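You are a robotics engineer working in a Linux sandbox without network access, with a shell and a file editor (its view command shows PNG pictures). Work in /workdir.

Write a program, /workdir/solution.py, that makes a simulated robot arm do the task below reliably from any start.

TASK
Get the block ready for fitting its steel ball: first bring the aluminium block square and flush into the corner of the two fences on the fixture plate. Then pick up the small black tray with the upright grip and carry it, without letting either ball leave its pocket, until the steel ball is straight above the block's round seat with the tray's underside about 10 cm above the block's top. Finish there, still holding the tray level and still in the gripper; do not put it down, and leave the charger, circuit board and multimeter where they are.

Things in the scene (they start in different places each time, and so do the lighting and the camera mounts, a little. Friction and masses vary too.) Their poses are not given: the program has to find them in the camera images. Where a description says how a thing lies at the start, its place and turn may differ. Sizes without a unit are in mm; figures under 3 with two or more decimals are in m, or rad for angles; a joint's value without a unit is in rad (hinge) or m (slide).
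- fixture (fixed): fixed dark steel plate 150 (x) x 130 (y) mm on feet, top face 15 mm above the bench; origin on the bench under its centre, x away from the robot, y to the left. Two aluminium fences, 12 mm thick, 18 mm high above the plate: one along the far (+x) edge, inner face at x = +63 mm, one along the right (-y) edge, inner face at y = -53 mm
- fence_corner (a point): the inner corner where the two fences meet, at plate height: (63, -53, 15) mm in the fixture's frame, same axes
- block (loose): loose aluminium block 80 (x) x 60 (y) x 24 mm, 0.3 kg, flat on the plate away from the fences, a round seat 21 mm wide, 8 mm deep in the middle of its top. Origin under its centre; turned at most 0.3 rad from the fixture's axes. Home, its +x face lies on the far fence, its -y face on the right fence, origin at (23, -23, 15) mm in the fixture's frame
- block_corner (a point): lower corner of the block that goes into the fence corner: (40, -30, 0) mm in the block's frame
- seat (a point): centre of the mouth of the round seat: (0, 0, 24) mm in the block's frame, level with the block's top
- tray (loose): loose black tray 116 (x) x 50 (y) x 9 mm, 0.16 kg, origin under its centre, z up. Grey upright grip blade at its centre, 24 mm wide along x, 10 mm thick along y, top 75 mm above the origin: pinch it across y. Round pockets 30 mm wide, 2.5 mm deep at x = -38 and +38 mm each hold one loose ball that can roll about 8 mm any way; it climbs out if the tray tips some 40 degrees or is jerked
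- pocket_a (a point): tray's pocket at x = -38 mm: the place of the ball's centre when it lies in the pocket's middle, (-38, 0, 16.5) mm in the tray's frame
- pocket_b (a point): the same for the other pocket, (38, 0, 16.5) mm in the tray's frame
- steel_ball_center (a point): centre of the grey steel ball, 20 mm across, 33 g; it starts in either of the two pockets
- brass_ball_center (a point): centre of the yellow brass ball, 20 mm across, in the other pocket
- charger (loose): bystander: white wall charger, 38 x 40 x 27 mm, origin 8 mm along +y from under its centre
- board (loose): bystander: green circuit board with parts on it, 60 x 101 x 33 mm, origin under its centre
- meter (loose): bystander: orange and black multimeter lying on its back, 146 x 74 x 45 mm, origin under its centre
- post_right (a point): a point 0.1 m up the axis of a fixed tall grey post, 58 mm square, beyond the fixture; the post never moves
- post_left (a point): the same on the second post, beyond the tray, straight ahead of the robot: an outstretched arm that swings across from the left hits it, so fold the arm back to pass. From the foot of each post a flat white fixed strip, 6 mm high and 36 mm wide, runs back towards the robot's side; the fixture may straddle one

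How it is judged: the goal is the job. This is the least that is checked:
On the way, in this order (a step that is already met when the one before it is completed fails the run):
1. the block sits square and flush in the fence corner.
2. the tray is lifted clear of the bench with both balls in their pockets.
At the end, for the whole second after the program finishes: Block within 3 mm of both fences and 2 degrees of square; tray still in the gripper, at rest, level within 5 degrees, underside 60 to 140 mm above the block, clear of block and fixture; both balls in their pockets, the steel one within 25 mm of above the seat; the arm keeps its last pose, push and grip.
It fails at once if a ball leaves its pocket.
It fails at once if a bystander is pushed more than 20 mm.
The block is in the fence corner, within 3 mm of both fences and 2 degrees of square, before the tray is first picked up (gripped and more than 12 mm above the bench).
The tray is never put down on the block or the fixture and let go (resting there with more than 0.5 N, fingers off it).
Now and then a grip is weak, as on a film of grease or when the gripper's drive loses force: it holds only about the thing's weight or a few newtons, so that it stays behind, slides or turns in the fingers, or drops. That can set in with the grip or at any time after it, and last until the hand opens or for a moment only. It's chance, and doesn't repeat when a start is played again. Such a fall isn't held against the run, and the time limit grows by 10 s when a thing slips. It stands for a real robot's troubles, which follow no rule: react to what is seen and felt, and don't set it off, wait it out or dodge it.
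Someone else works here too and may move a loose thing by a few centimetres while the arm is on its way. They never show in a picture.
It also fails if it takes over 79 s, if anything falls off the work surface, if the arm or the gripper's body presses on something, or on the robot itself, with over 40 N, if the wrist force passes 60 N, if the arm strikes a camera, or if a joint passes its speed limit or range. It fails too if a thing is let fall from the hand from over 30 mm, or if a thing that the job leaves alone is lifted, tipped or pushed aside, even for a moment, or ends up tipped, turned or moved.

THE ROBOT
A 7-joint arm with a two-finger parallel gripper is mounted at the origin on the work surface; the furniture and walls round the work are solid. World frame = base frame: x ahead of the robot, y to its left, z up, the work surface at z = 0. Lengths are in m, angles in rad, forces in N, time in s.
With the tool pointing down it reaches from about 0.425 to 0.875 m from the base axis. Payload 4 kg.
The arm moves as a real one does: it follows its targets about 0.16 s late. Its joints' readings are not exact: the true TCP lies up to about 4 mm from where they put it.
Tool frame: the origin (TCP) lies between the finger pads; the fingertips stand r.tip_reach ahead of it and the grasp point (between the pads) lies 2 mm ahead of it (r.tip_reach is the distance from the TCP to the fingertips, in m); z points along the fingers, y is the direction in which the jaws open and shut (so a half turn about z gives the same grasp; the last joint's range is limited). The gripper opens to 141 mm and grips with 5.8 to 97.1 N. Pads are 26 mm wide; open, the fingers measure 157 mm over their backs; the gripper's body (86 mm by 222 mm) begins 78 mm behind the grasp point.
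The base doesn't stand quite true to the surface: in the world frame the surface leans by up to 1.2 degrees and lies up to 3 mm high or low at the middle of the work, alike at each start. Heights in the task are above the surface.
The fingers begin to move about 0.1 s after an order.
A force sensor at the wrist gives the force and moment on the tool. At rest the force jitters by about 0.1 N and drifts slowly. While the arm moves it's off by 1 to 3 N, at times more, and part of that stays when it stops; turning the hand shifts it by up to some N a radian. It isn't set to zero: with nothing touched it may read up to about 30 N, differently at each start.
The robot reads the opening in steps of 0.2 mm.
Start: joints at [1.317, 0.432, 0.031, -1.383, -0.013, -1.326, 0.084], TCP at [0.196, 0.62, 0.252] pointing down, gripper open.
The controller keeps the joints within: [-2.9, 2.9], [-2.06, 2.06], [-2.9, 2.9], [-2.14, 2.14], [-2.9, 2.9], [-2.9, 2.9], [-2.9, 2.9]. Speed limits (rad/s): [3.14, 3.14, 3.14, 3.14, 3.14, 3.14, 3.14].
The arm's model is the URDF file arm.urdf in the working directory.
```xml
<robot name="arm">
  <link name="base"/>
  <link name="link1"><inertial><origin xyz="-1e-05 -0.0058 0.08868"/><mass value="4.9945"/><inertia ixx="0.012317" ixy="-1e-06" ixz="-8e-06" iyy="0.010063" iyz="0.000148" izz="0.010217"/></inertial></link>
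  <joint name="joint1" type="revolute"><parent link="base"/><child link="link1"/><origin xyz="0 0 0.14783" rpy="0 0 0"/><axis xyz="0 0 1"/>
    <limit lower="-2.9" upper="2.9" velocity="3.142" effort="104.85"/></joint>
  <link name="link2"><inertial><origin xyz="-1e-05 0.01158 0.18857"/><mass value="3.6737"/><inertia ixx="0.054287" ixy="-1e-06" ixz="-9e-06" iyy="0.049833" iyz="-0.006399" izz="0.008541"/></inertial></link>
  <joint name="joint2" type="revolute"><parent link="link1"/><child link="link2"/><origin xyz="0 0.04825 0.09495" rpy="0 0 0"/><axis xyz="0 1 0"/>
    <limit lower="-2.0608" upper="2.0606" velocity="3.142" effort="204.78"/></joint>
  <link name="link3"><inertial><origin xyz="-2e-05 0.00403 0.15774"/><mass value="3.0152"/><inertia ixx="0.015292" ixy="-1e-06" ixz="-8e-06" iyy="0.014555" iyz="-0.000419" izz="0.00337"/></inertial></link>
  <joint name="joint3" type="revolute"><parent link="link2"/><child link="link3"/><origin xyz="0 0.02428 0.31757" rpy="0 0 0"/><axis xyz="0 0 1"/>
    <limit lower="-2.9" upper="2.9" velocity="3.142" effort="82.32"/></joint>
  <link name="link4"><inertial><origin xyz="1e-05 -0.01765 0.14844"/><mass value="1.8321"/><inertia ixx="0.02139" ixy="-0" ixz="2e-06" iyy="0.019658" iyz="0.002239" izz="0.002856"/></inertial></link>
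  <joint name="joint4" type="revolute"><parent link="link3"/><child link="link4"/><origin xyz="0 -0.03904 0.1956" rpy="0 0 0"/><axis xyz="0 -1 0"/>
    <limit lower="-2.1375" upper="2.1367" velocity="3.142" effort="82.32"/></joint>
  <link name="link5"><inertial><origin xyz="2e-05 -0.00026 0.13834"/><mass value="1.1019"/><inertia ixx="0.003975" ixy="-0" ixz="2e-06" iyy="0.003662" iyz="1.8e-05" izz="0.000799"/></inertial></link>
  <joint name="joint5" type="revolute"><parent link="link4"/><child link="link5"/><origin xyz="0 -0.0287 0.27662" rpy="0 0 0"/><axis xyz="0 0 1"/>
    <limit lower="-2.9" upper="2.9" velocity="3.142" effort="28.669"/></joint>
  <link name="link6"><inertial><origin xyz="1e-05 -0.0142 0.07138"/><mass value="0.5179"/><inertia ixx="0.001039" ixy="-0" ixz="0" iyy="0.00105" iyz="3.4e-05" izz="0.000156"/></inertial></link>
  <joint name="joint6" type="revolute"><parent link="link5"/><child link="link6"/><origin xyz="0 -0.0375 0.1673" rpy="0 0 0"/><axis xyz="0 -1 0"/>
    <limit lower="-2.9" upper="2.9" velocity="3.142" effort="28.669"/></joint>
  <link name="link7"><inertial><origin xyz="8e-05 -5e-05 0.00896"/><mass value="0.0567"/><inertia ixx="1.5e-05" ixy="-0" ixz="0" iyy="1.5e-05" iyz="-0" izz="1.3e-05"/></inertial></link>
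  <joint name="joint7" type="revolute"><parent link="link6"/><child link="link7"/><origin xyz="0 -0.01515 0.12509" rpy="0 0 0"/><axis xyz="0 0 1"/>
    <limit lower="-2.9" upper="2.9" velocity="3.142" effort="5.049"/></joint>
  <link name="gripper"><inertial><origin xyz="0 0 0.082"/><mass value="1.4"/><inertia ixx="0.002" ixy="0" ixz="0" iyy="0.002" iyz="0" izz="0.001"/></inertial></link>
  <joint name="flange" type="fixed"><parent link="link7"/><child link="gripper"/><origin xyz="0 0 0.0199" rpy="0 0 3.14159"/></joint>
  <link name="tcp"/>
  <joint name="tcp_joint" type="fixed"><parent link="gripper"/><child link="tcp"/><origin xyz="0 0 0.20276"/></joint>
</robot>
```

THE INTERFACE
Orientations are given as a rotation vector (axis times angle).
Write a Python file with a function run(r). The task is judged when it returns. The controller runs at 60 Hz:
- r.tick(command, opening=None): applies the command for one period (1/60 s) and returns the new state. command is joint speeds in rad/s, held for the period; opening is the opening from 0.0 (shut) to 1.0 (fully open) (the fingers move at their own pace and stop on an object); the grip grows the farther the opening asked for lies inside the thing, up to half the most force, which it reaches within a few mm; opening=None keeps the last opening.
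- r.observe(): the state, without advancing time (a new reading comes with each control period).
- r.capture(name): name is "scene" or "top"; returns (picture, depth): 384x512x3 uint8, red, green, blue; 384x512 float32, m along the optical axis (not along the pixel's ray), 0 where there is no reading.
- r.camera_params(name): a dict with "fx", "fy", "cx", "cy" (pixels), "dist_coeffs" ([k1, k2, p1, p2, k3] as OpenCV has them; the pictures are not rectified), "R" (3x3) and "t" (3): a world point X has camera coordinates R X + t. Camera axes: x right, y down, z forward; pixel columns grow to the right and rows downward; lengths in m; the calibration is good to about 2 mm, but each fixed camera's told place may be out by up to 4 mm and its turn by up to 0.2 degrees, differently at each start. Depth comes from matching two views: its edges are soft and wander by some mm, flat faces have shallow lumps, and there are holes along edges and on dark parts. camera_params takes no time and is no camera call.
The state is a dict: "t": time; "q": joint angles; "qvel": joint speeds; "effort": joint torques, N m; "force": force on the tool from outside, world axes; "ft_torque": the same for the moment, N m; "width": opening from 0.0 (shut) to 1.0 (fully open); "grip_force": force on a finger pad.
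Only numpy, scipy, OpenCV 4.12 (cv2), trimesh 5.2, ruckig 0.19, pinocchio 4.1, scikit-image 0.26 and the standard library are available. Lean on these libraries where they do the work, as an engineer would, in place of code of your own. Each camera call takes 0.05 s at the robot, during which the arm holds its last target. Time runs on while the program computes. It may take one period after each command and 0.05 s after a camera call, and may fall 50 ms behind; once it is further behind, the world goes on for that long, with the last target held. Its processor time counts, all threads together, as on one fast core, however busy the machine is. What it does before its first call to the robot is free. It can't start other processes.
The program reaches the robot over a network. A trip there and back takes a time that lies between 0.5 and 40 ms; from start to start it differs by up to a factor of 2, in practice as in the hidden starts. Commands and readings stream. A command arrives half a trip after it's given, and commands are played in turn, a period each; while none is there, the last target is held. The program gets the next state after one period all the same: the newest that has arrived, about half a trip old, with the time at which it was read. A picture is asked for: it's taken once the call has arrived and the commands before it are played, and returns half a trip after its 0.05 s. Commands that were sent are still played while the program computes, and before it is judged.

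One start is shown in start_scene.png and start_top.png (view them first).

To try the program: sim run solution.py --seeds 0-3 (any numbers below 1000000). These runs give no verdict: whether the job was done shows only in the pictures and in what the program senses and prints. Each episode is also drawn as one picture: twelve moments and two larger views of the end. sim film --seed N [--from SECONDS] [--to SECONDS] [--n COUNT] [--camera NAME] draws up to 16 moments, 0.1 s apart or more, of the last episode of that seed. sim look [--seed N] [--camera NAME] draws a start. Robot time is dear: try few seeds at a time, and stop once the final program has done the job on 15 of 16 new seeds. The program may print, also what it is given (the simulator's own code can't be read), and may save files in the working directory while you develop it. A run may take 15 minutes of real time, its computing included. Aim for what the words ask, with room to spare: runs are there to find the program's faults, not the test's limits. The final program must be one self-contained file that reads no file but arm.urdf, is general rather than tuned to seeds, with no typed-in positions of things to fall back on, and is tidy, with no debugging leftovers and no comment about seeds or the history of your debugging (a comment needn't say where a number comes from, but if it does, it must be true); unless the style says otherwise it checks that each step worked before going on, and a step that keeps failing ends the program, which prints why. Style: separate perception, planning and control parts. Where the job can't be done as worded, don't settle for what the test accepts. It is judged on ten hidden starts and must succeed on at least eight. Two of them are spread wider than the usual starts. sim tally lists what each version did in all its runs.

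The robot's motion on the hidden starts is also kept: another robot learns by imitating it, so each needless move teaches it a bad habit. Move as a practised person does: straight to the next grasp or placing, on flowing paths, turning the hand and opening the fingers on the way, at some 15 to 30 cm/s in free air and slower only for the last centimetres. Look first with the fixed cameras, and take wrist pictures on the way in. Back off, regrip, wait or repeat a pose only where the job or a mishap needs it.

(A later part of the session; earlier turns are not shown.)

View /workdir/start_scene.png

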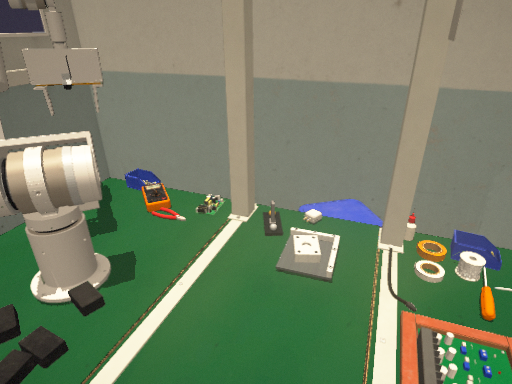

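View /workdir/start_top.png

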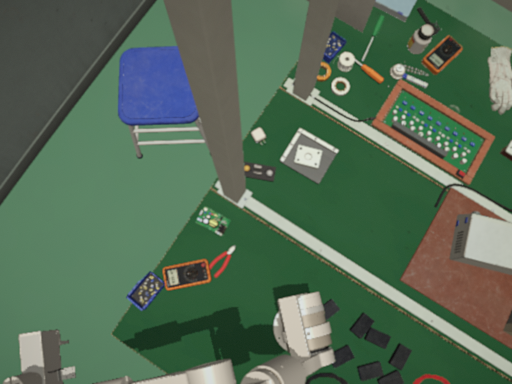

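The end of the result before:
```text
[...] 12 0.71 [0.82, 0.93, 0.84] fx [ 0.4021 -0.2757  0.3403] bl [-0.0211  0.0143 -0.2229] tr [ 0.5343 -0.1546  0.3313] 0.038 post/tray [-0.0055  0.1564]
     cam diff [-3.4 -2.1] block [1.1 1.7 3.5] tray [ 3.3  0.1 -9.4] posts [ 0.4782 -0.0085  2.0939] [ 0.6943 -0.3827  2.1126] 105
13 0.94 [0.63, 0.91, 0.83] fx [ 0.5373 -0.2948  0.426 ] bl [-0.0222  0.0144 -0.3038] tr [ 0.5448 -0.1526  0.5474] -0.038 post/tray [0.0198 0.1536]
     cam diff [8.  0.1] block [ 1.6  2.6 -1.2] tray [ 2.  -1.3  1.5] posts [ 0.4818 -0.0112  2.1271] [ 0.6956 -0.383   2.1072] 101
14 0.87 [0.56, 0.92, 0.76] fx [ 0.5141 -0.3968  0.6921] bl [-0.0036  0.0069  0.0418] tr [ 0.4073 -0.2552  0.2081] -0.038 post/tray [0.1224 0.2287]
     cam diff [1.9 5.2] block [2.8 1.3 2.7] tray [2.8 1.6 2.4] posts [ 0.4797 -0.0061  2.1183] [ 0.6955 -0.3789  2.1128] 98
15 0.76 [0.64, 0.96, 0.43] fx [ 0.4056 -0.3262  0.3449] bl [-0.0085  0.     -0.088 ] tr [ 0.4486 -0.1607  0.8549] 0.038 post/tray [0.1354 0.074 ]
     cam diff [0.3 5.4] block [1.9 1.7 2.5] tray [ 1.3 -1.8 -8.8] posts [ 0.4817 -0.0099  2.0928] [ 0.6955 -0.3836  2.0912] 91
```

View /workdir/dev/all_scene.png

View /workdir/dev/all_top.png

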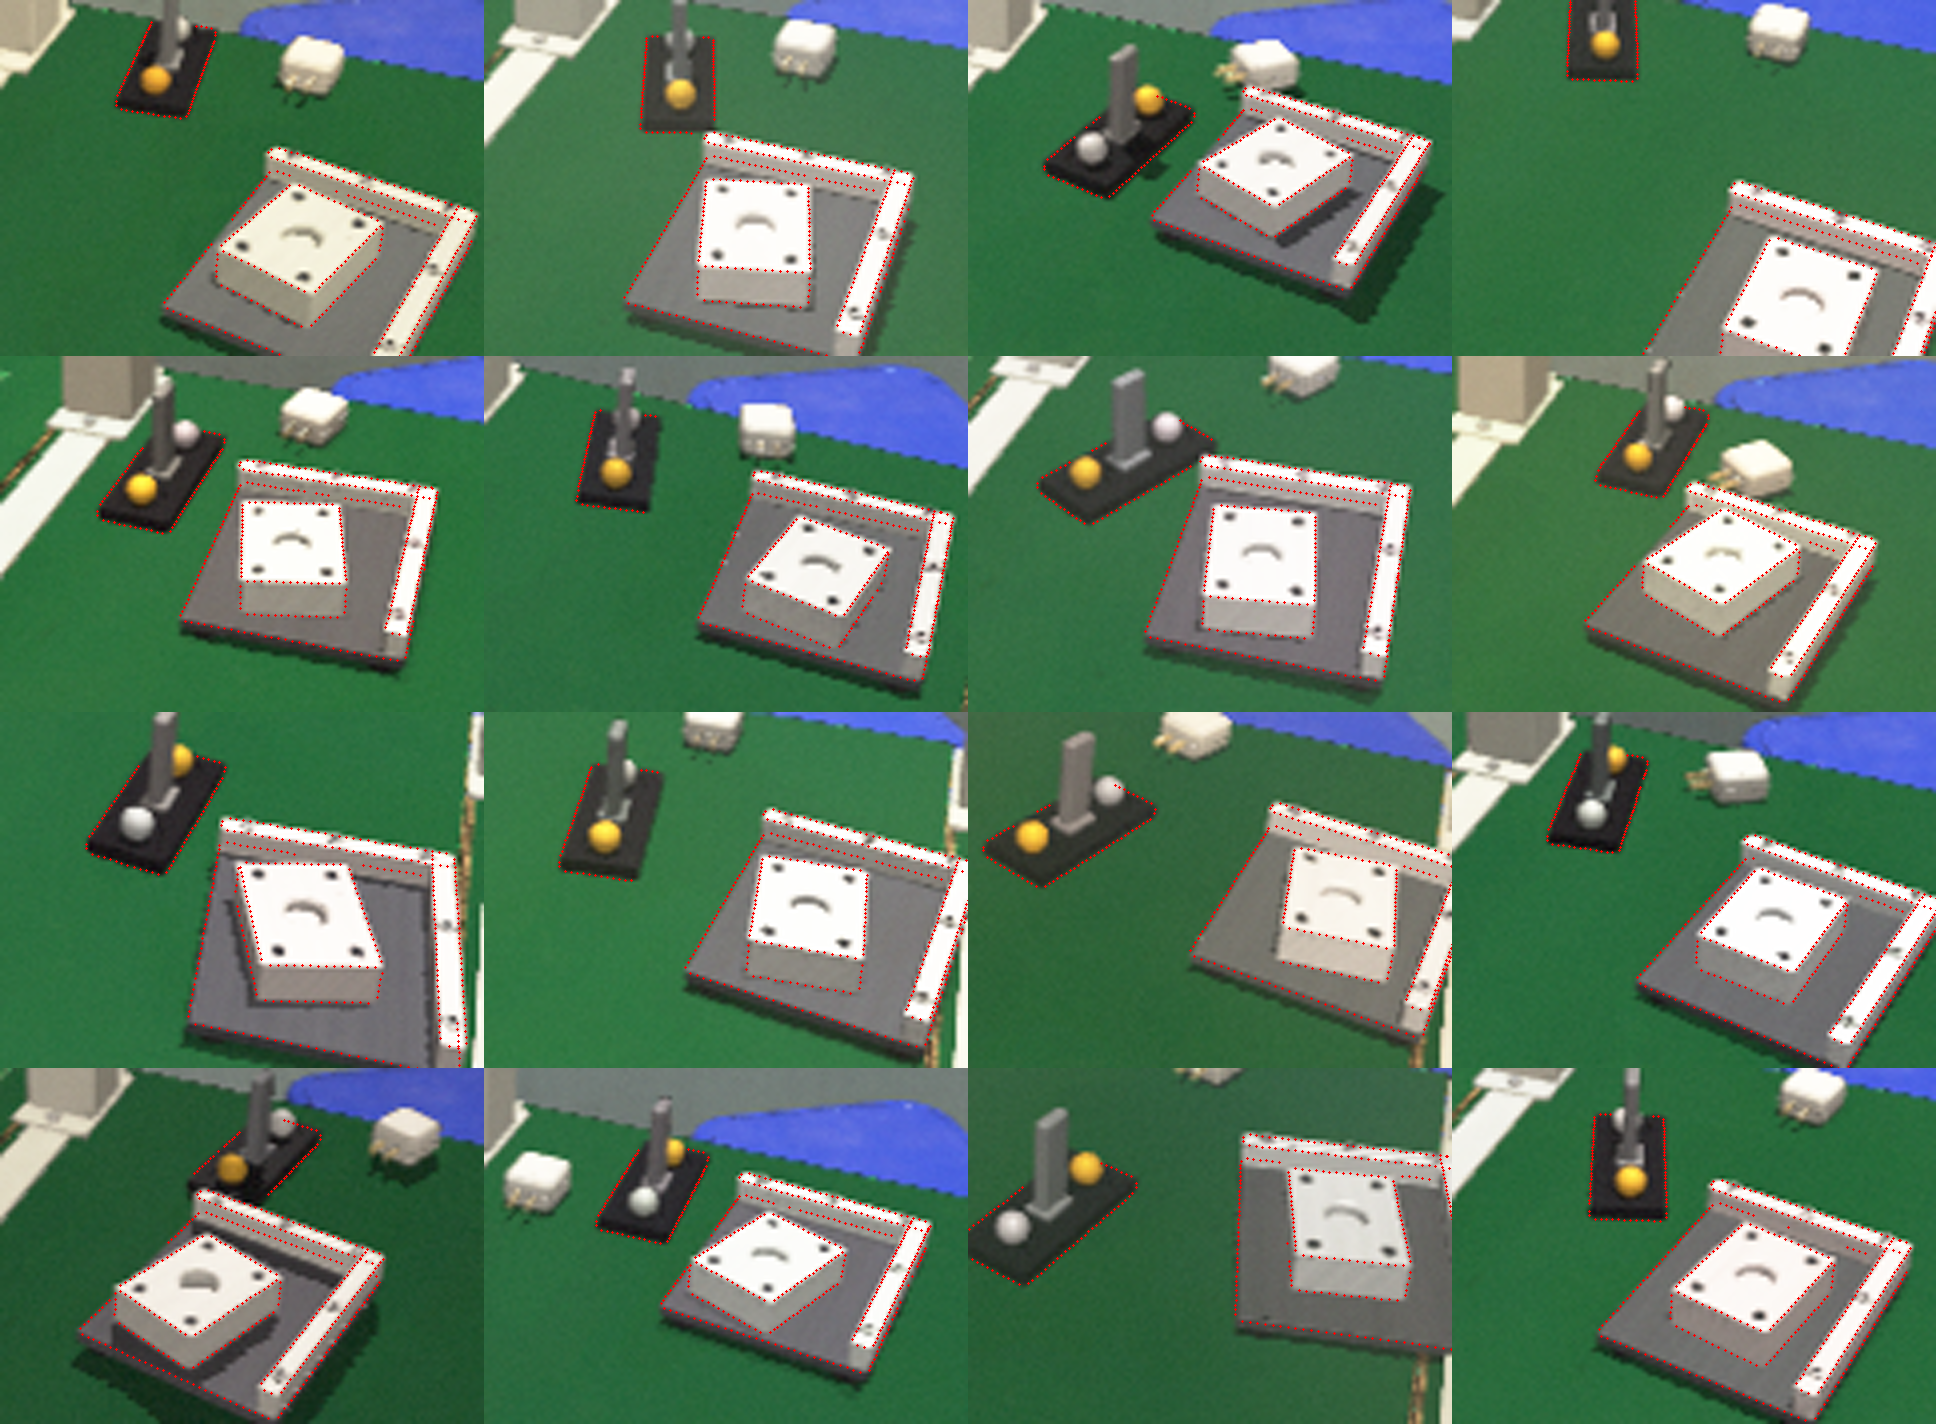

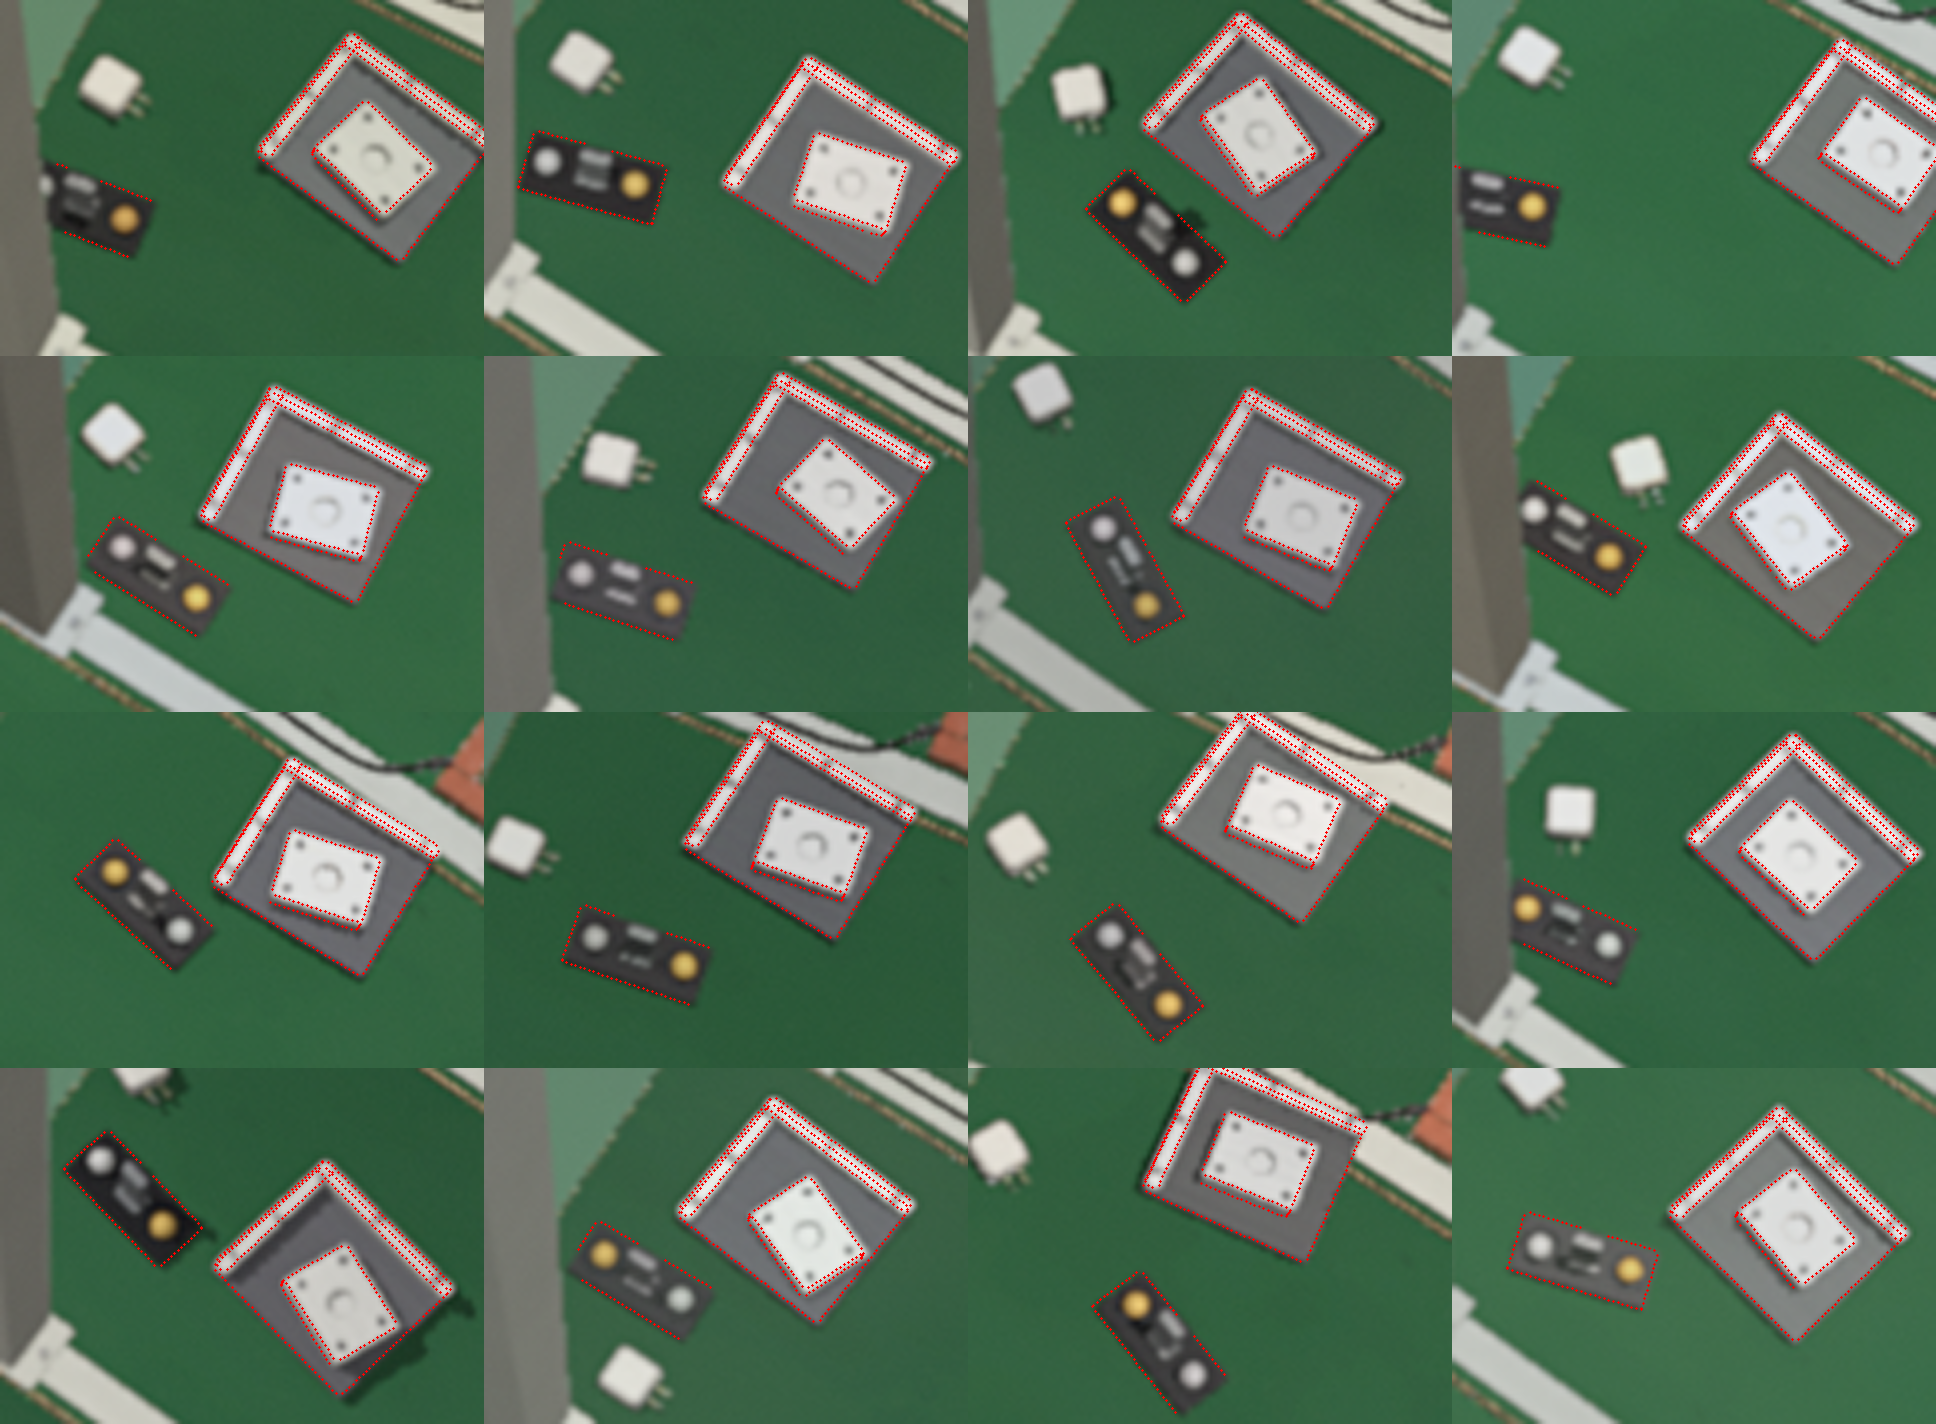

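```bash
cd /workdir/dev; python - <<'E'
s=open('p1_perc.py').read()
s=s.replace('''        self.points, self.tangents, self.normals, self.outwards = map(np.vstack, zip(*edges))
''','''        edges = np.concatenate(edges, axis=1)
        buried = np.any([box.distance(edges[0] + 0.002 * edges[2] - 0.001 * edges[3])[0] < 0
                         for box in boxes], axis=0)
        self.points, self.tangents, self.normals, self.outwards = edges[:, ~buried]
''')
s=s.replace('''    facing = (to_camera * shape.normals).sum(1) > 0.1 * np.linalg.norm(to_camera, axis=1)
    outline = (to_camera * shape.outwards).sum(1) < 0
    lit_top = (shape.normals[:, 2] > 0) & (shape.colour == "metal")
    keep = facing & (outline | lit_top) & usable & view.unhidden(points)
''','''    to_camera /= np.linalg.norm(to_camera, axis=1, keepdims=True)
    facing = (to_camera * shape.normals).sum(1)
    outline = (to_camera * shape.outwards).sum(1) < 0
    if shape.colour == "metal":
        # The bright top stands out from the sides, and a side seen broadly from the plate.
        keep = (shape.normals[:, 2] > 0) | (outline & (facing > 0.4))
    else:
        keep = outline & (facing > 0)
    keep &= usable & view.unhidden(points)
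''')
s=s.replace("green < 0.9 * bench_level","green < 1.15 * bench_level")
s=s.replace("def search_flat(views, shape, height, low, high, yaws):","def search_flat(views, shape, height, low, high, yaws, taken=None):")
s=s.replace('''        maps += [evidence,''','''        if taken is not None:
            evidence[taken.distance(points)[0] < 0] = -1
        maps += [evidence,''')
s=s.replace("search_flat(views, TRAY_SHAPE, 0.0, *window, yaws)","search_flat(views, TRAY_SHAPE, 0.0, *window, yaws,\n                                   taken=FIXTURE_BULK.at(self.fixture))")
open('p1_perc.py','w').write(s)
E
sed -i 's/def search_flat(\*a):/def search_flat(*a,**k):/; s/_sf(\*a)/_sf(*a,**k)/' tp.py
cat > p2_plan.py <<'E'
# ======================================================================================
# Planning
# ======================================================================================

URDF = os.path.join(os.path.dirname(os.path.abspath(__file__)), "arm.urdf")
JOINT_RANGE = np.array([2.8, 1.95, 2.8, 2.10, 2.8, 2.0, 2.8])
FULL_OPENING = 0.141
APPROACH_OPENING = 0.050
FINGERTIP = 0.014
PAD_HALF_WIDTH = 0.013
FREE_SPEED = 0.28


class ArmModel:
    """The arm's kinematics, and its bulk as spheres measured from depth pictures of it."""

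    def __init__(self):
        self.model = pin.buildModelFromUrdf(URDF if os.path.exists(URDF) else "arm.urdf")
        self.data = self.model.createData()
        self.tool = self.model.frames[self.model.getFrameId("tcp")].placement.homogeneous
        self.mount = self.model.jointPlacements[1].homogeneous
        self.base = np.eye(4)

        def rod(joint, start, end, radius):
            count = int(np.linalg.norm(np.subtract(end, start)) / radius) + 2
            return [(joint, *point, radius) for point in np.linspace(start, end, count)]

        def on_tool(points, radius=0.0):
            return [(6, *point, radius) for point in apply(self.tool, points)]

        across, along = [-0.029, 0.029], [-0.111, 0.111]
        body = np.vstack([grid_points(across, spaced(*along, 0.045), [-0.205, -0.078]),
                          grid_points(across, along, spaced(-0.205, -0.078, 0.022)[1:-1]),
                          grid_points([0], along, [-0.205, -0.078]),
                          grid_points([-0.060], [-0.016, 0.016], [-0.115, -0.078])])
        arm = (rod(1, (0, -0.11, 0), (0, 0, 0), 0.10) + rod(1, (0, 0.024, 0.1), (0, 0.024, 0.45), 0.058)
               + rod(3, (0, -0.03, 0), (0, 0.095, 0), 0.066)
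               + rod(3, (0, -0.029, 0.07), (0, -0.029, 0.3), 0.040)
               + rod(4, (0, 0, 0.05), (0, 0, 0.14), 0.032)
               + rod(5, (0, -0.012, 0), (0, 0.077, 0), 0.041)
               + rod(5, (0, -0.015, 0.045), (0, -0.015, 0.125), 0.031) + on_tool(body))
        fingers = on_tool(grid_points([0], [-0.028, 0.028], [-0.06, -0.03, 0.0]), 0.016)
        spheres = np.array(arm + fingers)
        self.joints = spheres[:, 0].astype(int)
        self.centres, self.radii = spheres[:, 1:4], spheres[:, 4]
        self.tips = np.arange(len(spheres)) >= len(arm)

    def stand_on(self, base):
        self.base = base
        self.model.jointPlacements[1] = pin.SE3(base @ self.mount)

    def frames(self, configurations):
        """Poses of the seven joints and their Jacobian, for each configuration."""
        poses, jacobians = [], []
        for q in configurations:
            jacobians.append(pin.computeJointJacobians(self.model, self.data, q).copy())
            poses.append([placement.homogeneous for placement in self.data.oMi][1:])
        return np.array(poses), np.array(jacobians)

    def tcp(self, q):
        pin.forwardKinematics(self.model, self.data, q)
        return self.data.oMi[7].homogeneous @ self.tool

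    def joint_step(self, q, twist):
        """Joint motion that gives the TCP a small shift and turn, sparing joints near their ends."""
        J = pin.computeFrameJacobian(self.model, self.data, q, self.model.getFrameId("tcp"),
                                     pin.LOCAL_WORLD_ALIGNED)
        ease = np.clip((JOINT_RANGE + 0.02 - np.abs(q)) / 0.1, 0.02, 1)
        return ease * (J.T @ np.linalg.solve((J * ease) @ J.T + 1e-6 * np.eye(6), twist))

    def covers(self, q, points):
        """Which points lie on the robot."""
        poses = self.frames([q])[0][0, self.joints]
        centres = np.einsum("sij,sj->si", poses[:, :3, :3], self.centres) + poses[:, :3, 3]
        near = cKDTree(centres).query(points, distance_upper_bound=0.13)[0] < 0.13
        return near | (np.linalg.norm(points[:, :2], axis=1) < 0.2)


@dataclass
class Waypoint:
    """A TCP pose to pass and the speed there. With `pose` None the planner places it; with
    `level_only` it holds only the pose's lean. `close` lets the fingers near the things."""
    pose: np.ndarray = None
    speed: float = FREE_SPEED
    close: bool = True
    level_only: bool = False


class Obstacles:
    """What the arm has to keep away from, with the room it likes to leave."""

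    def __init__(self, seen, held=None):
        """`held` is the tray's pose in the tool frame, if it is in the hand."""
        self.tall = [(POST.at(post), 0.035) for post in seen.posts]
        self.low = [(Box((-2, -2, -1), (2, 2, 0.03)), 0.02), (FIXTURE_BULK.at(seen.fixture), 0.02)]
        if held is None:
            self.low += [(TRAY_BULK.at(seen.tray), 0.02), (BLADE.at(seen.tray), 0.03)]
        self.shoulder = Box((-0.15, -0.15, 0), (0.15, 0.15, 0.36))
        mounts = [camera.frame[:3, 3] + 0.06 * grid_points(*[[-1, 1]] * 3)
                  for camera in seen.cameras.values()]
        self.clutter = cKDTree(np.vstack([seen.clutter] + mounts))
        corners = grid_points([-0.058, 0.0, 0.058], [-0.025, 0.025], [0.0])
        self.load = np.zeros((0, 3)) if held is None else apply(held, corners)


class Planner:
    """Finds joint paths by Gauss-Newton steps on pose errors, lack of room and roughness."""

    MIN_ROOM = 0.008
    POSE_WEIGHTS = np.array([300, 300, 300, 60, 60, 60]) ** 2

    def __init__(self, arm, obstacles):
        self.arm, self.obstacles = arm, obstacles
        extra = len(obstacles.load)
        self.joints = np.r_[arm.joints, np.full(extra, 6)].astype(int)
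        self.centres = np.vstack([arm.centres, apply(arm.tool, obstacles.load)])
        self.radii = np.r_[arm.radii, np.zeros(extra)]
        self.tips = np.r_[arm.tips, np.ones(extra, bool)]

    def _crowding(self, poses, close):
        """Spheres short of room: (configuration, sphere, place, room, shortfall, way out) arrays."""
        links = poses[:, self.joints]
        places = np.einsum("nsij,sj->nsi", links[..., :3, :3], self.centres) + links[..., :3, 3]
        everything = np.ones(places.shape[:2], bool)
        checks = [(box, room, everything) for box, room in self.obstacles.tall]
        checks += [(box, room, ~(close[:, None] & self.tips)) for box, room in self.obstacles.low]
        checks.append((self.obstacles.shoulder, 0.03, everything & (self.joints >= 5)))
        found = []
        for box, wanted, applies in checks:
            frame = np.eye(4) if box.frame is None else box.frame
            local = (places - frame[:3, 3]) @ frame[:3, :3]
            rough = np.maximum(box.low - local, local - box.high)
            rough = np.maximum(np.maximum(rough[..., 0], rough[..., 1]), rough[..., 2])
            n, s = np.nonzero(applies & (rough - self.radii < wanted))
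            if len(n):
                distance, away = box.distance(places[n, s])
                found.append((n, s, distance - self.radii[s], np.full(len(n), wanted), away))
        distance, nearest = self.obstacles.clutter.query(places, distance_upper_bound=0.11)
        n, s = np.nonzero(distance - self.radii < 0.045)
        away = (places[n, s] - self.obstacles.clutter.data[nearest[n, s]]) / distance[n, s, None]
        found.append((n, s, distance[n, s] - self.radii[s] - 0.01, np.full(len(n), 0.035), away))
        n, s, room, wanted, away = map(np.concatenate, zip(*found))
        return n, s, places[n, s], room, np.maximum(wanted - room, 0), away

    def _linearise(self, Q, waypoints):
        """Normal equations for each configuration, its TCP, pose error and least room."""
        poses, jacobians = self.arm.frames(Q)
        tcps = poses[:, 6] @ self.arm.tool
        J = jacobians.copy()
        J[:, :3] += np.cross(jacobians[:, 3:], tcps[:, :3, 3, None], axis=1)
        errors, held = np.zeros((len(Q), 6)), np.zeros((len(Q), 6))
        for k, waypoint in enumerate(waypoints):
            if waypoint.pose is None:
                continue
            turn = tcps[k, :3, :3] @ waypoint.pose[:3, :3].T
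            if waypoint.level_only:
                errors[k, 3:], held[k, 3:5] = np.cross(UP, turn @ UP), 1
            else:
                errors[k], held[k] = np.r_[tcps[k, :3, 3] - waypoint.pose[:3, 3], pin.log3(turn)], 1
        weighted = J.transpose(0, 2, 1) * (held * self.POSE_WEIGHTS)[:, None]
        H, g = weighted @ J, (weighted @ errors[..., None])[..., 0]

        close = np.array([waypoint.close for waypoint in waypoints])
        n, s, places, room, shortfall, away = self._crowding(poses, close)
        wrench = np.c_[away, np.cross(places, away)]
        slopes = np.einsum("ki,kij->kj", wrench, jacobians[n]) * (np.arange(7) <= self.joints[s, None])
        weights = 150.0 * (shortfall > 0)
        np.add.at(H, n, weights[:, None, None] * slopes[:, :, None] * slopes[:, None])
        np.add.at(g, n, -(weights * shortfall)[:, None] * slopes)
        least_room = np.full(len(Q), 0.035)
        np.minimum.at(least_room, n, room + np.where(shortfall > 0, 0, 1))

        excess = Q - np.clip(Q, -JOINT_RANGE + 0.02, JOINT_RANGE - 0.02)
        H += 3e3 * (excess != 0)[:, None] * np.eye(7)
        g += 3e3 * excess
        miss = np.linalg.norm(errors * held * [1, 1, 1, 0.15, 0.15, 0.15], axis=1)
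        miss[(np.abs(Q) > JOINT_RANGE + 0.01).any(1)] = 1.0
        return H, g, tcps[:, :3, 3], J[:, :3], miss, least_room

    def postures(self, waypoints, guesses, rest, rounds):
        """Joints for each waypoint on its own, near `rest`; also the pose errors and the room."""
        Q = np.array(guesses)
        for _ in range(rounds):
            H, g = self._linearise(Q, waypoints)[:2]
            step = -np.linalg.solve(H + 0.3 * np.eye(7), (g + 0.03 * (Q - rest))[..., None])[..., 0]
            Q += step / np.maximum(np.abs(step).max(1, keepdims=True) / 0.4, 1)
            Q = np.clip(Q, -JOINT_RANGE, JOINT_RANGE)
        return Q, *self._linearise(Q, waypoints)[4:]

    def _smooth(self, Q, waypoints):
        """Relax a path whose first configuration is fixed."""
        count = len(Q)
        first = np.diff(np.eye(count), axis=0)
        second = np.diff(np.eye(count), 2, axis=0)
        rough = 3.0 * second.T @ second + 0.5 * first.T @ first
        joint_roughness, diagonal = np.kron(rough, np.eye(7)), np.arange(count)
        for _ in range(25):
            H, g, places, J = self._linearise(Q, waypoints)[:4]
            blocks = 12 * np.einsum("ab,aki,bkj->aibj", rough, J, J, optimize=True)
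            blocks[diagonal, :, diagonal] += H + 0.05 * np.eye(7)
            hessian = blocks.reshape(7 * count, -1) + joint_roughness
            gradient = g + rough @ Q + 12 * np.einsum("aki,ak->ai", J, rough @ places)
            step = -np.linalg.solve(hessian[7:, 7:], gradient.ravel()[7:]).reshape(-1, 7)
            size = np.abs(step).max()
            Q[1:] += step / max(size / 0.15, 1)
            if size < 0.002:
                break
        return Q

    def path(self, start, lead_out, lead_in, goal, level=None):
        """A path from `start` through `lead_out`, across free air and through `lead_in`, whose
        joints are roughly `goal`. With `level`, a TCP pose, the hand keeps that lean. None if the
        path found is not safe."""
        out = np.zeros((0, 7))
        if lead_out:
            out = self.postures(lead_out, [start] * len(lead_out), start, 5)[0]
        into = self.postures(lead_in, [goal] * len(lead_in), goal, 5)[0]
        leave = out[-1] if lead_out else start
        span = np.linalg.norm(self.arm.tcp(leave)[:3, 3] - lead_in[0].pose[:3, 3])
        count = int(max(span / 0.06, np.abs(into[0] - leave).max() / 0.2))
        shares = np.linspace(0, 1, count + 2)[1:-1, None]
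        between = leave + shares * (into[0] - leave)
        # Swinging past a post, begin with the arm folded back so that the path stays on its near side.
        bearings = np.sort([np.arctan2(*self.arm.tcp(q)[1::-1, 3]) for q in (leave, goal)])
        if any(bearings[0] < np.arctan2(*box.frame[1::-1, 3]) < bearings[1]
               for box, _ in self.obstacles.tall):
            folded = np.array([-0.3, 0.0, -2.05, 0.0, -1.4])
            between[:, 1:6] += np.minimum(2 * np.sin(np.pi * shares), 1) * (folded - between[:, 1:6])
        free = Waypoint(level, close=False, level_only=True)
        first = Waypoint(speed=lead_out[0].speed if lead_out else FREE_SPEED)
        waypoints = [first] + lead_out + [free] * count + lead_in
        Q = self._smooth(np.vstack([start, out, between, into]), waypoints)
        path = Path(self.arm, Q, [waypoint.speed for waypoint in waypoints])
        miss = self._linearise(Q, waypoints)[4]
        samples = np.arange(0, len(Q) - 0.9, 1 / 3)
        close = [Waypoint(close=waypoints[int(x)].close or waypoints[int(np.ceil(x - 0.01))].close)
                 for x in samples]
        room = self._linearise(path.at_waypoint(samples), close)[5]
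        path.room = room.min()
        safe = miss[1:].max() < 0.0015 and path.room >= min(self.MIN_ROOM, room[0] - 0.001)
        return path if safe else None

    def best(self, start, lead_out, options, level=None):
        """Path to the best of the options, each (cost, lead-in waypoints, label), and its label."""
        ends = [lead_in[-1] for _, lead_in, _ in options]
        guesses = [self._guess(end.pose) for end in ends]
        goals, miss, room = self.postures(ends, guesses, np.array(guesses), 14)
        fronts = [lead_in[0] for _, lead_in, _ in options]
        _, front_miss, front_room = self.postures(fronts, goals, goals, 5)
        miss, room = np.maximum(miss, front_miss), np.minimum(room, front_room)
        costs = (np.array([cost for cost, _, _ in options]) + 0.15 * np.linalg.norm(goals - start, axis=1)
                 + 0.02 * (np.maximum(0.022 - room, 0) / 0.002) ** 2)
        feasible = [k for k in np.argsort(costs) if miss[k] < 0.002 and room[k] >= self.MIN_ROOM]
        for k in feasible[:5]:
            path = self.path(start, lead_out, options[k][1], goals[k], level)
            if path is not None:
                return path, options[k][2]
        return None, None

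    def _guess(self, T):
        """Elbow-up joints with the wrist roughly where the pose needs it."""
        wrist = apply(T, [0, 0, -0.35])
        q = np.array([np.arctan2(wrist[1], wrist[0]), 0.5, 0.0, -1.9, 0.0, 0.0, 0.0])
        R = (self.arm.tcp(q)[:3, :3].T @ T[:3, :3]) * [-1, -1, 1] * [[-1], [-1], [1]]
        q[4] = np.arctan2(R[1, 2], R[0, 2])
        q[5] = -np.arccos(np.clip(R[2, 2], -1, 1))
        q[6] = np.arctan2(R[2, 1], -R[2, 0])
        return np.clip(q, -JOINT_RANGE, JOINT_RANGE)


class Path:
    """A smooth joint path with a speed limit at each waypoint, sampled at the control rate."""

    RATE = 60
    JOINT_SPEED = 1.3
    ACCELERATION = 0.7

    def __init__(self, arm, Q, speeds):
        places = np.array([arm.tcp(q)[:3, 3] for q in Q])
        # Distance along the path is the TCP's, or the joints' where they would limit the speed.
        steps = np.hypot(np.linalg.norm(np.diff(places, axis=0), axis=1),
                         0.5 * np.abs(np.diff(Q, axis=0)).max(1) * FREE_SPEED / self.JOINT_SPEED)
        self.knots = np.r_[0, np.cumsum(np.maximum(steps, 1e-4))]
        self.spline = CubicSpline(self.knots, Q, bc_type="natural")
        self.speeds = np.array(speeds)

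    def at_waypoint(self, index):
        return self.spline(np.interp(index, np.arange(len(self.knots)), self.knots))

    def timed(self):
        """Distances along the path, one for each control period, from rest to rest."""
        s = spaced(0, self.knots[-1], min(0.001, self.knots[-1] / 4))
        limit = np.minimum(np.interp(s, self.knots, self.speeds),
                           self.JOINT_SPEED / np.abs(self.spline(s, 1)).max(1)) ** 2
        limit[[0, -1]] = 0
        gain = 2 * self.ACCELERATION * s
        limit = np.minimum.accumulate(limit - gain) + gain
        limit = np.minimum.accumulate((limit + gain)[::-1])[::-1] - gain
        speed = np.sqrt(np.maximum(limit, 0))
        times = np.r_[0, np.cumsum(2 * np.diff(s) / (speed[1:] + speed[:-1]))]
        clock = np.arange(-4, times[-1] * self.RATE + 6) / self.RATE
        return uniform_filter1d(np.interp(clock, times, s), 9, mode="nearest")


def hand_pose(thing, point, yaw, lean):
    """TCP pose at a point of a thing, jaws across the `yaw` direction, fingers leaning towards it."""
    return thing @ flat_pose(*point, yaw) @ pose(rotvec=(0, np.pi - lean, 0)) @ flat_pose(0, 0, 0, np.pi)


HALF_TURN = flat_pose(0, 0, 0, np.pi)


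def push_options(fixture, block):
    """Ways to cradle the block's free corner between the open fingers and slide it home.

    One finger meets the near face and the other the left face, so each presses the block flat
    on the fence opposite. The label is the TCP pose with the block home."""
    home = fixture @ BLOCK_HOME
    options = []
    for cost, angle in ((0.0, 0.66), (0.15, 0.92), (0.2, 0.45), (0.4, 1.1)):
        jaws = np.array([np.cos(angle), np.sin(angle), 0])
        ahead = np.array([np.sin(angle), -np.cos(angle), 0])
        between = np.array([-0.040, 0.030, 0]) + APPROACH_OPENING / 2 * jaws * [1, -1, 0]
        for lean in (0.0, -0.15, 0.15, -0.3, 0.3):
            # Leaning forwards the fingertips' corners touch; leaning back, the block's top edge.
            front = (PAD_HALF_WIDTH * np.cos(lean) + FINGERTIP * np.sin(lean)
                     + 0.012 * max(-np.tan(lean), 0))
            height = 0.009 + FINGERTIP * np.cos(lean) + PAD_HALF_WIDTH * abs(np.sin(lean))
            cradle = hand_pose(np.eye(4), between - front * ahead + height * UP, angle - np.pi / 2, lean)
            for T in (cradle, cradle @ HALF_TURN):
                def off(thing, gap, rise):
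                    return thing @ shifted(T, (-gap, gap, rise))

                midway = blend(off(block, 0.0, 0.0), off(home, PUSH_STOP_SHORT, 0.0), 0.5)
                lead_in = [Waypoint(off(block, 0.018, 0.065), 0.16), Waypoint(off(block, 0.015, 0.032), 0.08),
                           Waypoint(off(block, 0.012, 0.010), 0.05), Waypoint(off(block, 0.007, 0.001), 0.04)]
                if np.linalg.norm((home - block)[:2, 3]) > 0.02:
                    lead_in += [Waypoint(off(block, 0.0, 0.0), 0.04), Waypoint(midway, 0.05)]
                lead_in.append(Waypoint(off(home, PUSH_STOP_SHORT, 0.0), 0.02))
                options.append((cost + 1.5 * abs(lean), lead_in, home @ T))
    return options


PUSH_STOP_SHORT = 0.005
GRIP_HEIGHT = 0.050


def grasp_options(tray):
    """Ways to pinch the blade across its thickness, leaning the hand along the tray as far as
    needed to clear the post. The label is the TCP pose at the grip."""
    options = []
    for lean in np.radians(np.r_[-40:76:8]):
        height = GRIP_HEIGHT + 0.008 * abs(np.sin(lean))
        grip = hand_pose(tray, (0, 0, height), 0.0, lean) @ pose((0, 0, -0.002))
        for T in (grip, grip @ HALF_TURN):
            lead_in = [Waypoint(T @ pose((0, 0, -back)), speed)
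                       for back, speed in ((0.075, 0.16), (0.04, 0.10), (0.015, 0.06), (0.0, 0.04))]
            options.append((0.5 * abs(lean), lead_in, T))
    return options


HOVER_HEIGHT = 0.100


def hover_options(seat, ball, held, yaw):
    """Level tray poses with the ball straight above the seat, at turns round its present yaw."""
    options = []
    for turn in np.arange(-1.35, 1.36, 0.15):
        tray = flat_pose(*(seat + HOVER_HEIGHT * UP), yaw + turn) @ pose((-ball[0], -ball[1], 0))
        T = tray @ inverse(held)
        options.append((0.15 * abs(turn), [Waypoint(T, 0.12, close=False)], T))
    return options


E
cat > tpl.py <<'E'
import time,sys,pickle,types
__file__='/workdir/x.py'
exec(open('p0_head.py').read()+open('p1_perc.py').read()+open('p2_plan.py').read())
np.set_printoptions(precision=2,suppress=True,linewidth=190)
Q0=np.array([1.317, 0.432, 0.031, -1.383, -0.013, -1.326, 0.084])
arm=ArmModel()
def mk(s):
    o=types.SimpleNamespace(**s); o.cameras={i:types.SimpleNamespace(frame=f) for i,f in enumerate(s['cams'])}; return o
def plan(o,verbose=True):
    arm.stand_on(o.base); res=[]
    def rep(n,p,T,t0):
        if p is None: res.append(n+' FAIL'); return False
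        res.append('%s cpu %.2f T %.1f room %2.0f lean %3.0f q%s'%(n,time.process_time()-t0,len(p.timed())/60,p.room*1000,np.degrees(np.pi-tilt_of(T)),p.spline(p.knots[-1]))); return True
    t0=time.process_time(); P=Planner(arm,Obstacles(o)); p,T=P.best(Q0,[],push_options(o.fixture,o.block))
    if not rep('push',p,T,t0): return res
    q=p.spline(p.knots[-1]); T=arm.tcp(q); back=o.fixture[:3,:3]@[-1,1,0]
    t0=time.process_time(); p,T=P.best(q,[Waypoint(shifted(T,back*g+UP*z),v) for g,z,v in ((.005,.002,.06),(.01,.018,.12),(.014,.05,.2))],grasp_options(o.tray))
    if not rep('grasp',p,T,t0): return res
    q=p.spline(p.knots[-1]); held=inverse(T)@o.tray
    t0=time.process_time(); P=Planner(arm,Obstacles(o,held))
    p,T2=P.best(q,[Waypoint(shifted(T,UP*z),v) for z,v in ((.015,.06),(.045,.15))],hover_options(apply(o.fixture@BLOCK_HOME,SEAT),o.steel,held,yaw_of(o.tray)),level=T)
    if rep('hover',p,T2,t0): res[-1]+=' turn %.2f'%(yaw_of(T2@held)-yaw_of(o.tray))
    return res
if __name__=='__main__':
  for i,s in enumerate(pickle.load(open('scenes.pkl','rb'))):
    print(i,'\n   '.join(plan(mk(s))))
E
export OMP_NUM_THREADS=1 OPENBLAS_NUM_THREADS=1; python tp.py | cut -c1-110; python tpl.py
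```

```text
0 1.02 [0.53, 0.95, 0.7] fx [ 0.4527 -0.3479  0.3544] bl [-0.0056  0.013  -0.1539] tr [ 0.5436 -0.1139  0.6329
     cam diff [-4.9  9.2] block [1.6 1.1 0.5] tray [ 1.2  0.9 -4.3] posts [ 0.4811 -0.008   2.0926] [ 0.6967 -
1 0.88 [0.61, 0.95, 0.8] fx [ 0.4054 -0.3219  0.5127] bl [-0.0121  0.0089  0.2652] tr [ 0.4946 -0.1361  0.8371
     cam diff [4.1 2.8] block [ 1.4  0.6 -2.3] tray [ 0.7  0.5 -4.3] posts [ 0.481  -0.0114  0.5134] [ 0.6962 
2 0.95 [0.7, 0.96, 0.91] fx [ 0.5102 -0.3015  0.3647] bl [-0.0068  0.0106 -0.2731] tr [ 0.4701 -0.1808  0.2991
     cam diff [ 4.6 -0.5] block [ 1.4  0.9 -6.7] tray [  0.8   0.7 -11.5] posts [ 0.4819 -0.0059  2.0974] [ 0.
3 0.92 [0.71, 0.97, 0.74] fx [ 0.4177 -0.4067  0.4174] bl [-0.0098 -0.0015  0.0162] tr [ 0.538  -0.1085  0.850
     cam diff [-2.9  1.3] block [1.4 0.7 1.7] tray [-0.8  2.  11.4] posts [ 0.4759 -0.0096  2.0952] [ 0.6919 -
4 0.83 [0.68, 0.9, 0.86] fx [ 0.4476 -0.2622  0.5928] bl [-0.0144  0.012   0.2305] tr [ 0.4484 -0.114   0.5257
     cam diff [-1.6  1.3] block [1.6 0.  7. ] tray [0.7 0.2 2. ] posts [ 0.4802 -0.0098  2.09  ] [ 0.6961 -0.3
5 0.72 [0.76, 0.96, 0.93] fx [ 0.5332 -0.3339  0.5476] bl [-0.0214  0.0051 -0.2075] tr [ 0.5267 -0.1441  0.762
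     cam diff [-1.1 -5.1] block [ 1.5  0.7 -1.7] tray [ 2.   0.3 -4.1] posts [ 0.4818 -0.0084  2.0812] [ 0.699
6 0.70 [0.74, 0.96, 0.84] fx [ 0.4271 -0.3101  0.6147] bl [-0.0174  0.0109  0.1373] tr [ 0.4308 -0.1626  0.058
     cam diff [1.5 0. ] block [ 1.8 -0.1  3.3] tray [ 0.9  1.  -3.7] posts [ 0.4814 -0.0095  2.1133] [ 0.6973 
7 0.82 [0.72, 0.94, 0.86] fx [ 0.4461 -0.2944  0.3491] bl [ 0.003   0.0109 -0.2271] tr [ 0.5364 -0.1254  0.504
     cam diff [-1.3  0.5] block [ 0.9  1.4 -1. ] tray [-0.2 -0.2  2.2] posts [ 0.482  -0.0109  2.0829] [ 0.696
8 0.77 [0.68, 0.96, 0.96] fx [ 0.4483 -0.4122  0.6153] bl [-0.0045  0.0136  0.2543] tr [ 0.4794 -0.2588  0.416
     cam diff [ 7.2 -0.9] block [1.2 0.6 4.2] tray [0.2 1.1 1.7] posts [ 0.4822 -0.008   2.1019] [ 0.6982 -0.3
9 0.75 [0.59, 0.95, 0.89] fx [ 0.4879 -0.3992  0.388 ] bl [-0.0165  0.0128  0.2033] tr [ 0.4804 -0.2265  0.618
     cam diff [5.7 3. ] block [ 1.5  0.6 -0.6] tray [ 1.4 -0.2 -5. ] posts [ 0.4813 -0.0098  2.1117] [ 0.6956 
10 0.84 [0.59, 0.88, 0.96] fx [ 0.515  -0.3876  0.3817] bl [-0.0079 -0.0005  0.2087] tr [ 0.4629 -0.2141  0.11
     cam diff [2.5 4.7] block [ 3.   0.6 -2.6] tray [2.5 1.5 3.1] posts [ 0.4818 -0.009   2.1002] [ 0.6957 -0.
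11 0.88 [0.49, 0.93, 0.81] fx [ 0.465  -0.3199  0.3481] bl [-0.004   0.0113  0.0022] tr [ 0.4882 -0.1069  0.69
     cam diff [2.  5.3] block [ 1.1  0.4 -0.2] tray [ 0.7 -0.4  2.8] posts [ 0.4804 -0.0118  2.0907] [ 0.6949 
12 0.66 [0.82, 0.92, 0.88] fx [ 0.4016 -0.2756  0.3407] bl [-0.0208  0.0143 -0.2235] tr [ 0.5348 -0.1545  0.33
     cam diff [-4.7 -1.8] block [0.1 0.4 1.8] tray [ 2.3  0.7 -9.5] posts [ 0.4779 -0.0085  2.0901] [ 0.6943 -
13 0.73 [0.63, 0.94, 0.9] fx [ 0.537  -0.295   0.4267] bl [-0.0216  0.0149 -0.3011] tr [ 0.5443 -0.1528  0.547
     cam diff [6.6 0.7] block [ 1.4  1.4 -8.3] tray [ 1.5 -0.1  1.9] posts [ 0.4814 -0.011   0.5588] [ 0.6956 
14 0.72 [0.56, 0.91, 0.81] fx [ 0.5136 -0.3968  0.6901] bl [-0.0034  0.007   0.0455] tr [ 0.4068 -0.2553  0.20
     cam diff [1.  5.3] block [2.5 0.8 1.4] tray [1.7 1.8 2.5] posts [ 0.4795 -0.0061  2.1156] [ 0.6954 -0.379
15 0.97 [0.64, 0.95, 0.88] fx [ 0.4053 -0.3262  0.344 ] bl [-0.0082  0.0001 -0.0914] tr [ 0.4485 -0.1605  0.85
     cam diff [-0.6  6. ] block [0.9 0.7 0. ] tray [ 1.2 -0.7 -8.7] posts [ 0.4814 -0.0098  2.0903] [ 0.6957 -
0 push cpu 0.54 T 6.3 room 29 lean   0 q[-0.36  0.57 -0.32 -1.78  0.25 -0.83 -0.24]
   grasp cpu 0.40 T 2.7 room 22 lean  48 q[-0.42  0.56 -0.31 -2.06  1.42 -0.99  0.71]
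   hover cpu 0.27 T 2.2 room 21 lean  48 q[-0.84  0.59 -0.4  -1.58  1.03 -1.47  0.94] turn -0.00
1 push cpu 0.30 T 6.5 room 15 lean   0 q[-0.27  0.53 -0.43 -1.89  0.32 -0.8  -0.48]
   grasp cpu 0.20 T 2.7 room 23 lean   8 q[ 0.05  0.48 -0.43 -1.9   0.48 -0.81 -1.5 ]
   hover cpu 0.14 T 2.0 room 21 lean   8 q[-0.34  0.44 -0.54 -1.62  0.4  -1.2  -1.83] turn -0.00
2 push cpu 0.32 T 6.3 room 31 lean   0 q[-0.23  0.61 -0.34 -1.72  0.28 -0.86 -0.15]
   grasp cpu 0.17 T 2.3 room 20 lean   0 q[ 0.05  0.5  -0.44 -1.89  0.31 -0.81 -0.85]
   hover cpu 0.14 T 1.7 room 21 lean   0 q[-0.16  0.59 -0.42 -1.38  0.26 -1.24 -0.91] turn -0.00
3 push cpu 0.31 T 6.3 room 19 lean   0 q[-0.51  0.58 -0.28 -1.76  0.22 -0.84 -0.4 ]
   grasp cpu 0.25 T 3.0 room 19 lean  32 q[-0.34  0.48 -0.19 -1.94  0.93 -0.85 -2.03]
   hover cpu 0.22 T 2.4 room 18 lean  32 q[-0.9   0.59 -0.23 -1.39  0.65 -1.46 -2.12] turn -0.00
4 push cpu 0.51 T 6.4 room 13 lean   0 q[-0.15  0.52 -0.4  -1.9   0.3  -0.78 -0.4 ]
   grasp cpu 0.35 T 2.5 room 29 lean  16 q[ 0.15  0.4  -0.58 -2.08  0.76 -0.68 -1.49]
   hover cpu 0.25 T 1.8 room 19 lean  16 q[-0.12  0.41 -0.71 -1.72  0.61 -1.12 -1.59] turn -0.00
5 push cpu 0.54 T 6.5 room 27 lean   0 q[-0.33  0.64 -0.25 -1.64  0.21 -0.89 -0.3 ]
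   grasp cpu 0.38 T 2.7 room 20 lean  16 q[-0.19  0.45 -0.22 -1.91  0.55 -0.75 -1.54]
   hover cpu 0.26 T 1.9 room 20 lean  16 q[-0.55  0.51 -0.21 -1.44  0.42 -1.21 -1.65] turn -0.00
6 push cpu 0.46 T 6.5 room 18 lean   0 q[-0.27  0.52 -0.38 -1.87  0.28 -0.8  -0.51]
   grasp cpu 0.31 T 2.6 room 35 lean  16 q[ 0.37  0.56 -0.97 -2.08  1.02 -0.73 -1.31]
   hover cpu 0.21 T 1.8 room 35 lean  16 q[ 0.1   0.56 -1.13 -1.75  0.85 -1.13 -1.37] turn -0.00
7 push cpu 0.36 T 6.1 room 30 lean   0 q[-0.25  0.52 -0.34 -1.87  0.26 -0.79 -0.17]
   grasp cpu 0.23 T 2.8 room 19 lean  48 q[ 0.01  0.84 -0.93 -2.06  1.74 -1.36  0.7 ]
   hover cpu 0.15 T 1.9 room 18 lean  48 q[-0.12  0.63 -1.23 -2.01  1.57 -1.34  1.04] turn -0.45
8 push cpu 0.33 T 6.8 room 13 lean   0 q[-0.47  0.63 -0.31 -1.67  0.26 -0.88 -0.6 ]
   grasp cpu 0.23 T 2.4 room 35 lean   0 q[-0.29  0.49 -0.17 -1.84  0.13 -0.82 -0.94]
   hover cpu 0.16 T 1.7 room 35 lean   0 q[-0.52  0.51 -0.13 -1.42  0.08 -1.21 -1.07] turn -0.00
9 push cpu 0.43 T 6.8 room 15 lean   0 q[-0.46  0.64 -0.24 -1.64  0.2  -0.89 -0.26]
   grasp cpu 0.19 T 2.5 room 35 lean   0 q[-0.23  0.46 -0.17 -1.88  0.12 -0.81 -1.09]
   hover cpu 0.14 T 1.9 room 35 lean   0 q[-0.58  0.51 -0.13 -1.43  0.08 -1.21 -1.34] turn -0.00
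10 push cpu 0.35 T 6.6 room 15 lean   0 q[-0.46  0.64 -0.19 -1.61  0.17 -0.91 -0.19]
   grasp cpu 0.17 T 2.4 room 35 lean   0 q[-0.28  0.41 -0.09 -1.95  0.07 -0.79 -0.53]
   hover cpu 0.14 T 1.9 room 35 lean   0 q[-0.59  0.49 -0.03 -1.45  0.03 -1.21 -0.75] turn -0.00
11 push cpu 0.33 T 6.1 room 27 lean   0 q[-0.31  0.56 -0.3  -1.81  0.23 -0.82 -0.17]
   grasp cpu 0.37 T 3.1 room 18 lean  16 q[ 0.26  0.56 -0.75 -1.95  0.91 -0.85  1.4 ]
   hover cpu 0.18 T 1.9 room 17 lean  16 q[-0.1   0.65 -0.86 -1.48  0.81 -1.3   1.34] turn -0.00
12 push cpu 0.27 T 6.3 room 30 lean   0 q[-0.08  0.55 -0.57 -1.94  0.43 -0.78 -0.33]
   grasp cpu 0.21 T 2.9 room 18 lean  24 q[-0.75  0.72  0.97 -1.74 -0.61 -1.46  0.1 ]
   hover cpu 0.21 T 1.9 room 17 lean  24 q[-1.01  0.35  0.82 -1.83 -0.44 -1.47 -0.38] turn -0.00
13 push cpu 0.31 T 6.6 room 31 lean   0 q[-0.21  0.64 -0.33 -1.67  0.27 -0.88 -0.17]
   grasp cpu 0.17 T 2.4 room 12 lean   8 q[-0.26  0.43 -0.01 -1.89  0.18 -0.73 -0.94]
   hover cpu 0.12 T 1.7 room 13 lean   8 q[-0.41  0.46 -0.05 -1.48  0.14 -1.1  -0.76] turn -0.30
14 push cpu 0.35 T 6.4 room 13 lean   0 q[-0.49  0.65 -0.17 -1.59  0.15 -0.92 -0.5 ]
   grasp cpu 0.14 T 2.4 room 35 lean   0 q[-0.4   0.37 -0.09 -2.02  0.07 -0.76 -0.74]
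   hover cpu 0.12 T 1.9 room 20 lean   0 q[-0.78  0.53  0.4  -1.39 -0.19 -1.26 -0.74] turn 0.15
15 push cpu 0.28 T 6.0 room 29 lean   0 q[-0.34  0.51 -0.35 -1.9   0.26 -0.78 -0.27]
   grasp cpu 0.20 T 2.7 room 35 lean   8 q[-0.1   0.4  -0.31 -2.    0.4  -0.76 -1.53]
   hover cpu 0.11 T 1.9 room 31 lean   8 q[-0.48  0.4  -0.35 -1.63  0.31 -1.18 -1.79] turn -0.00
```

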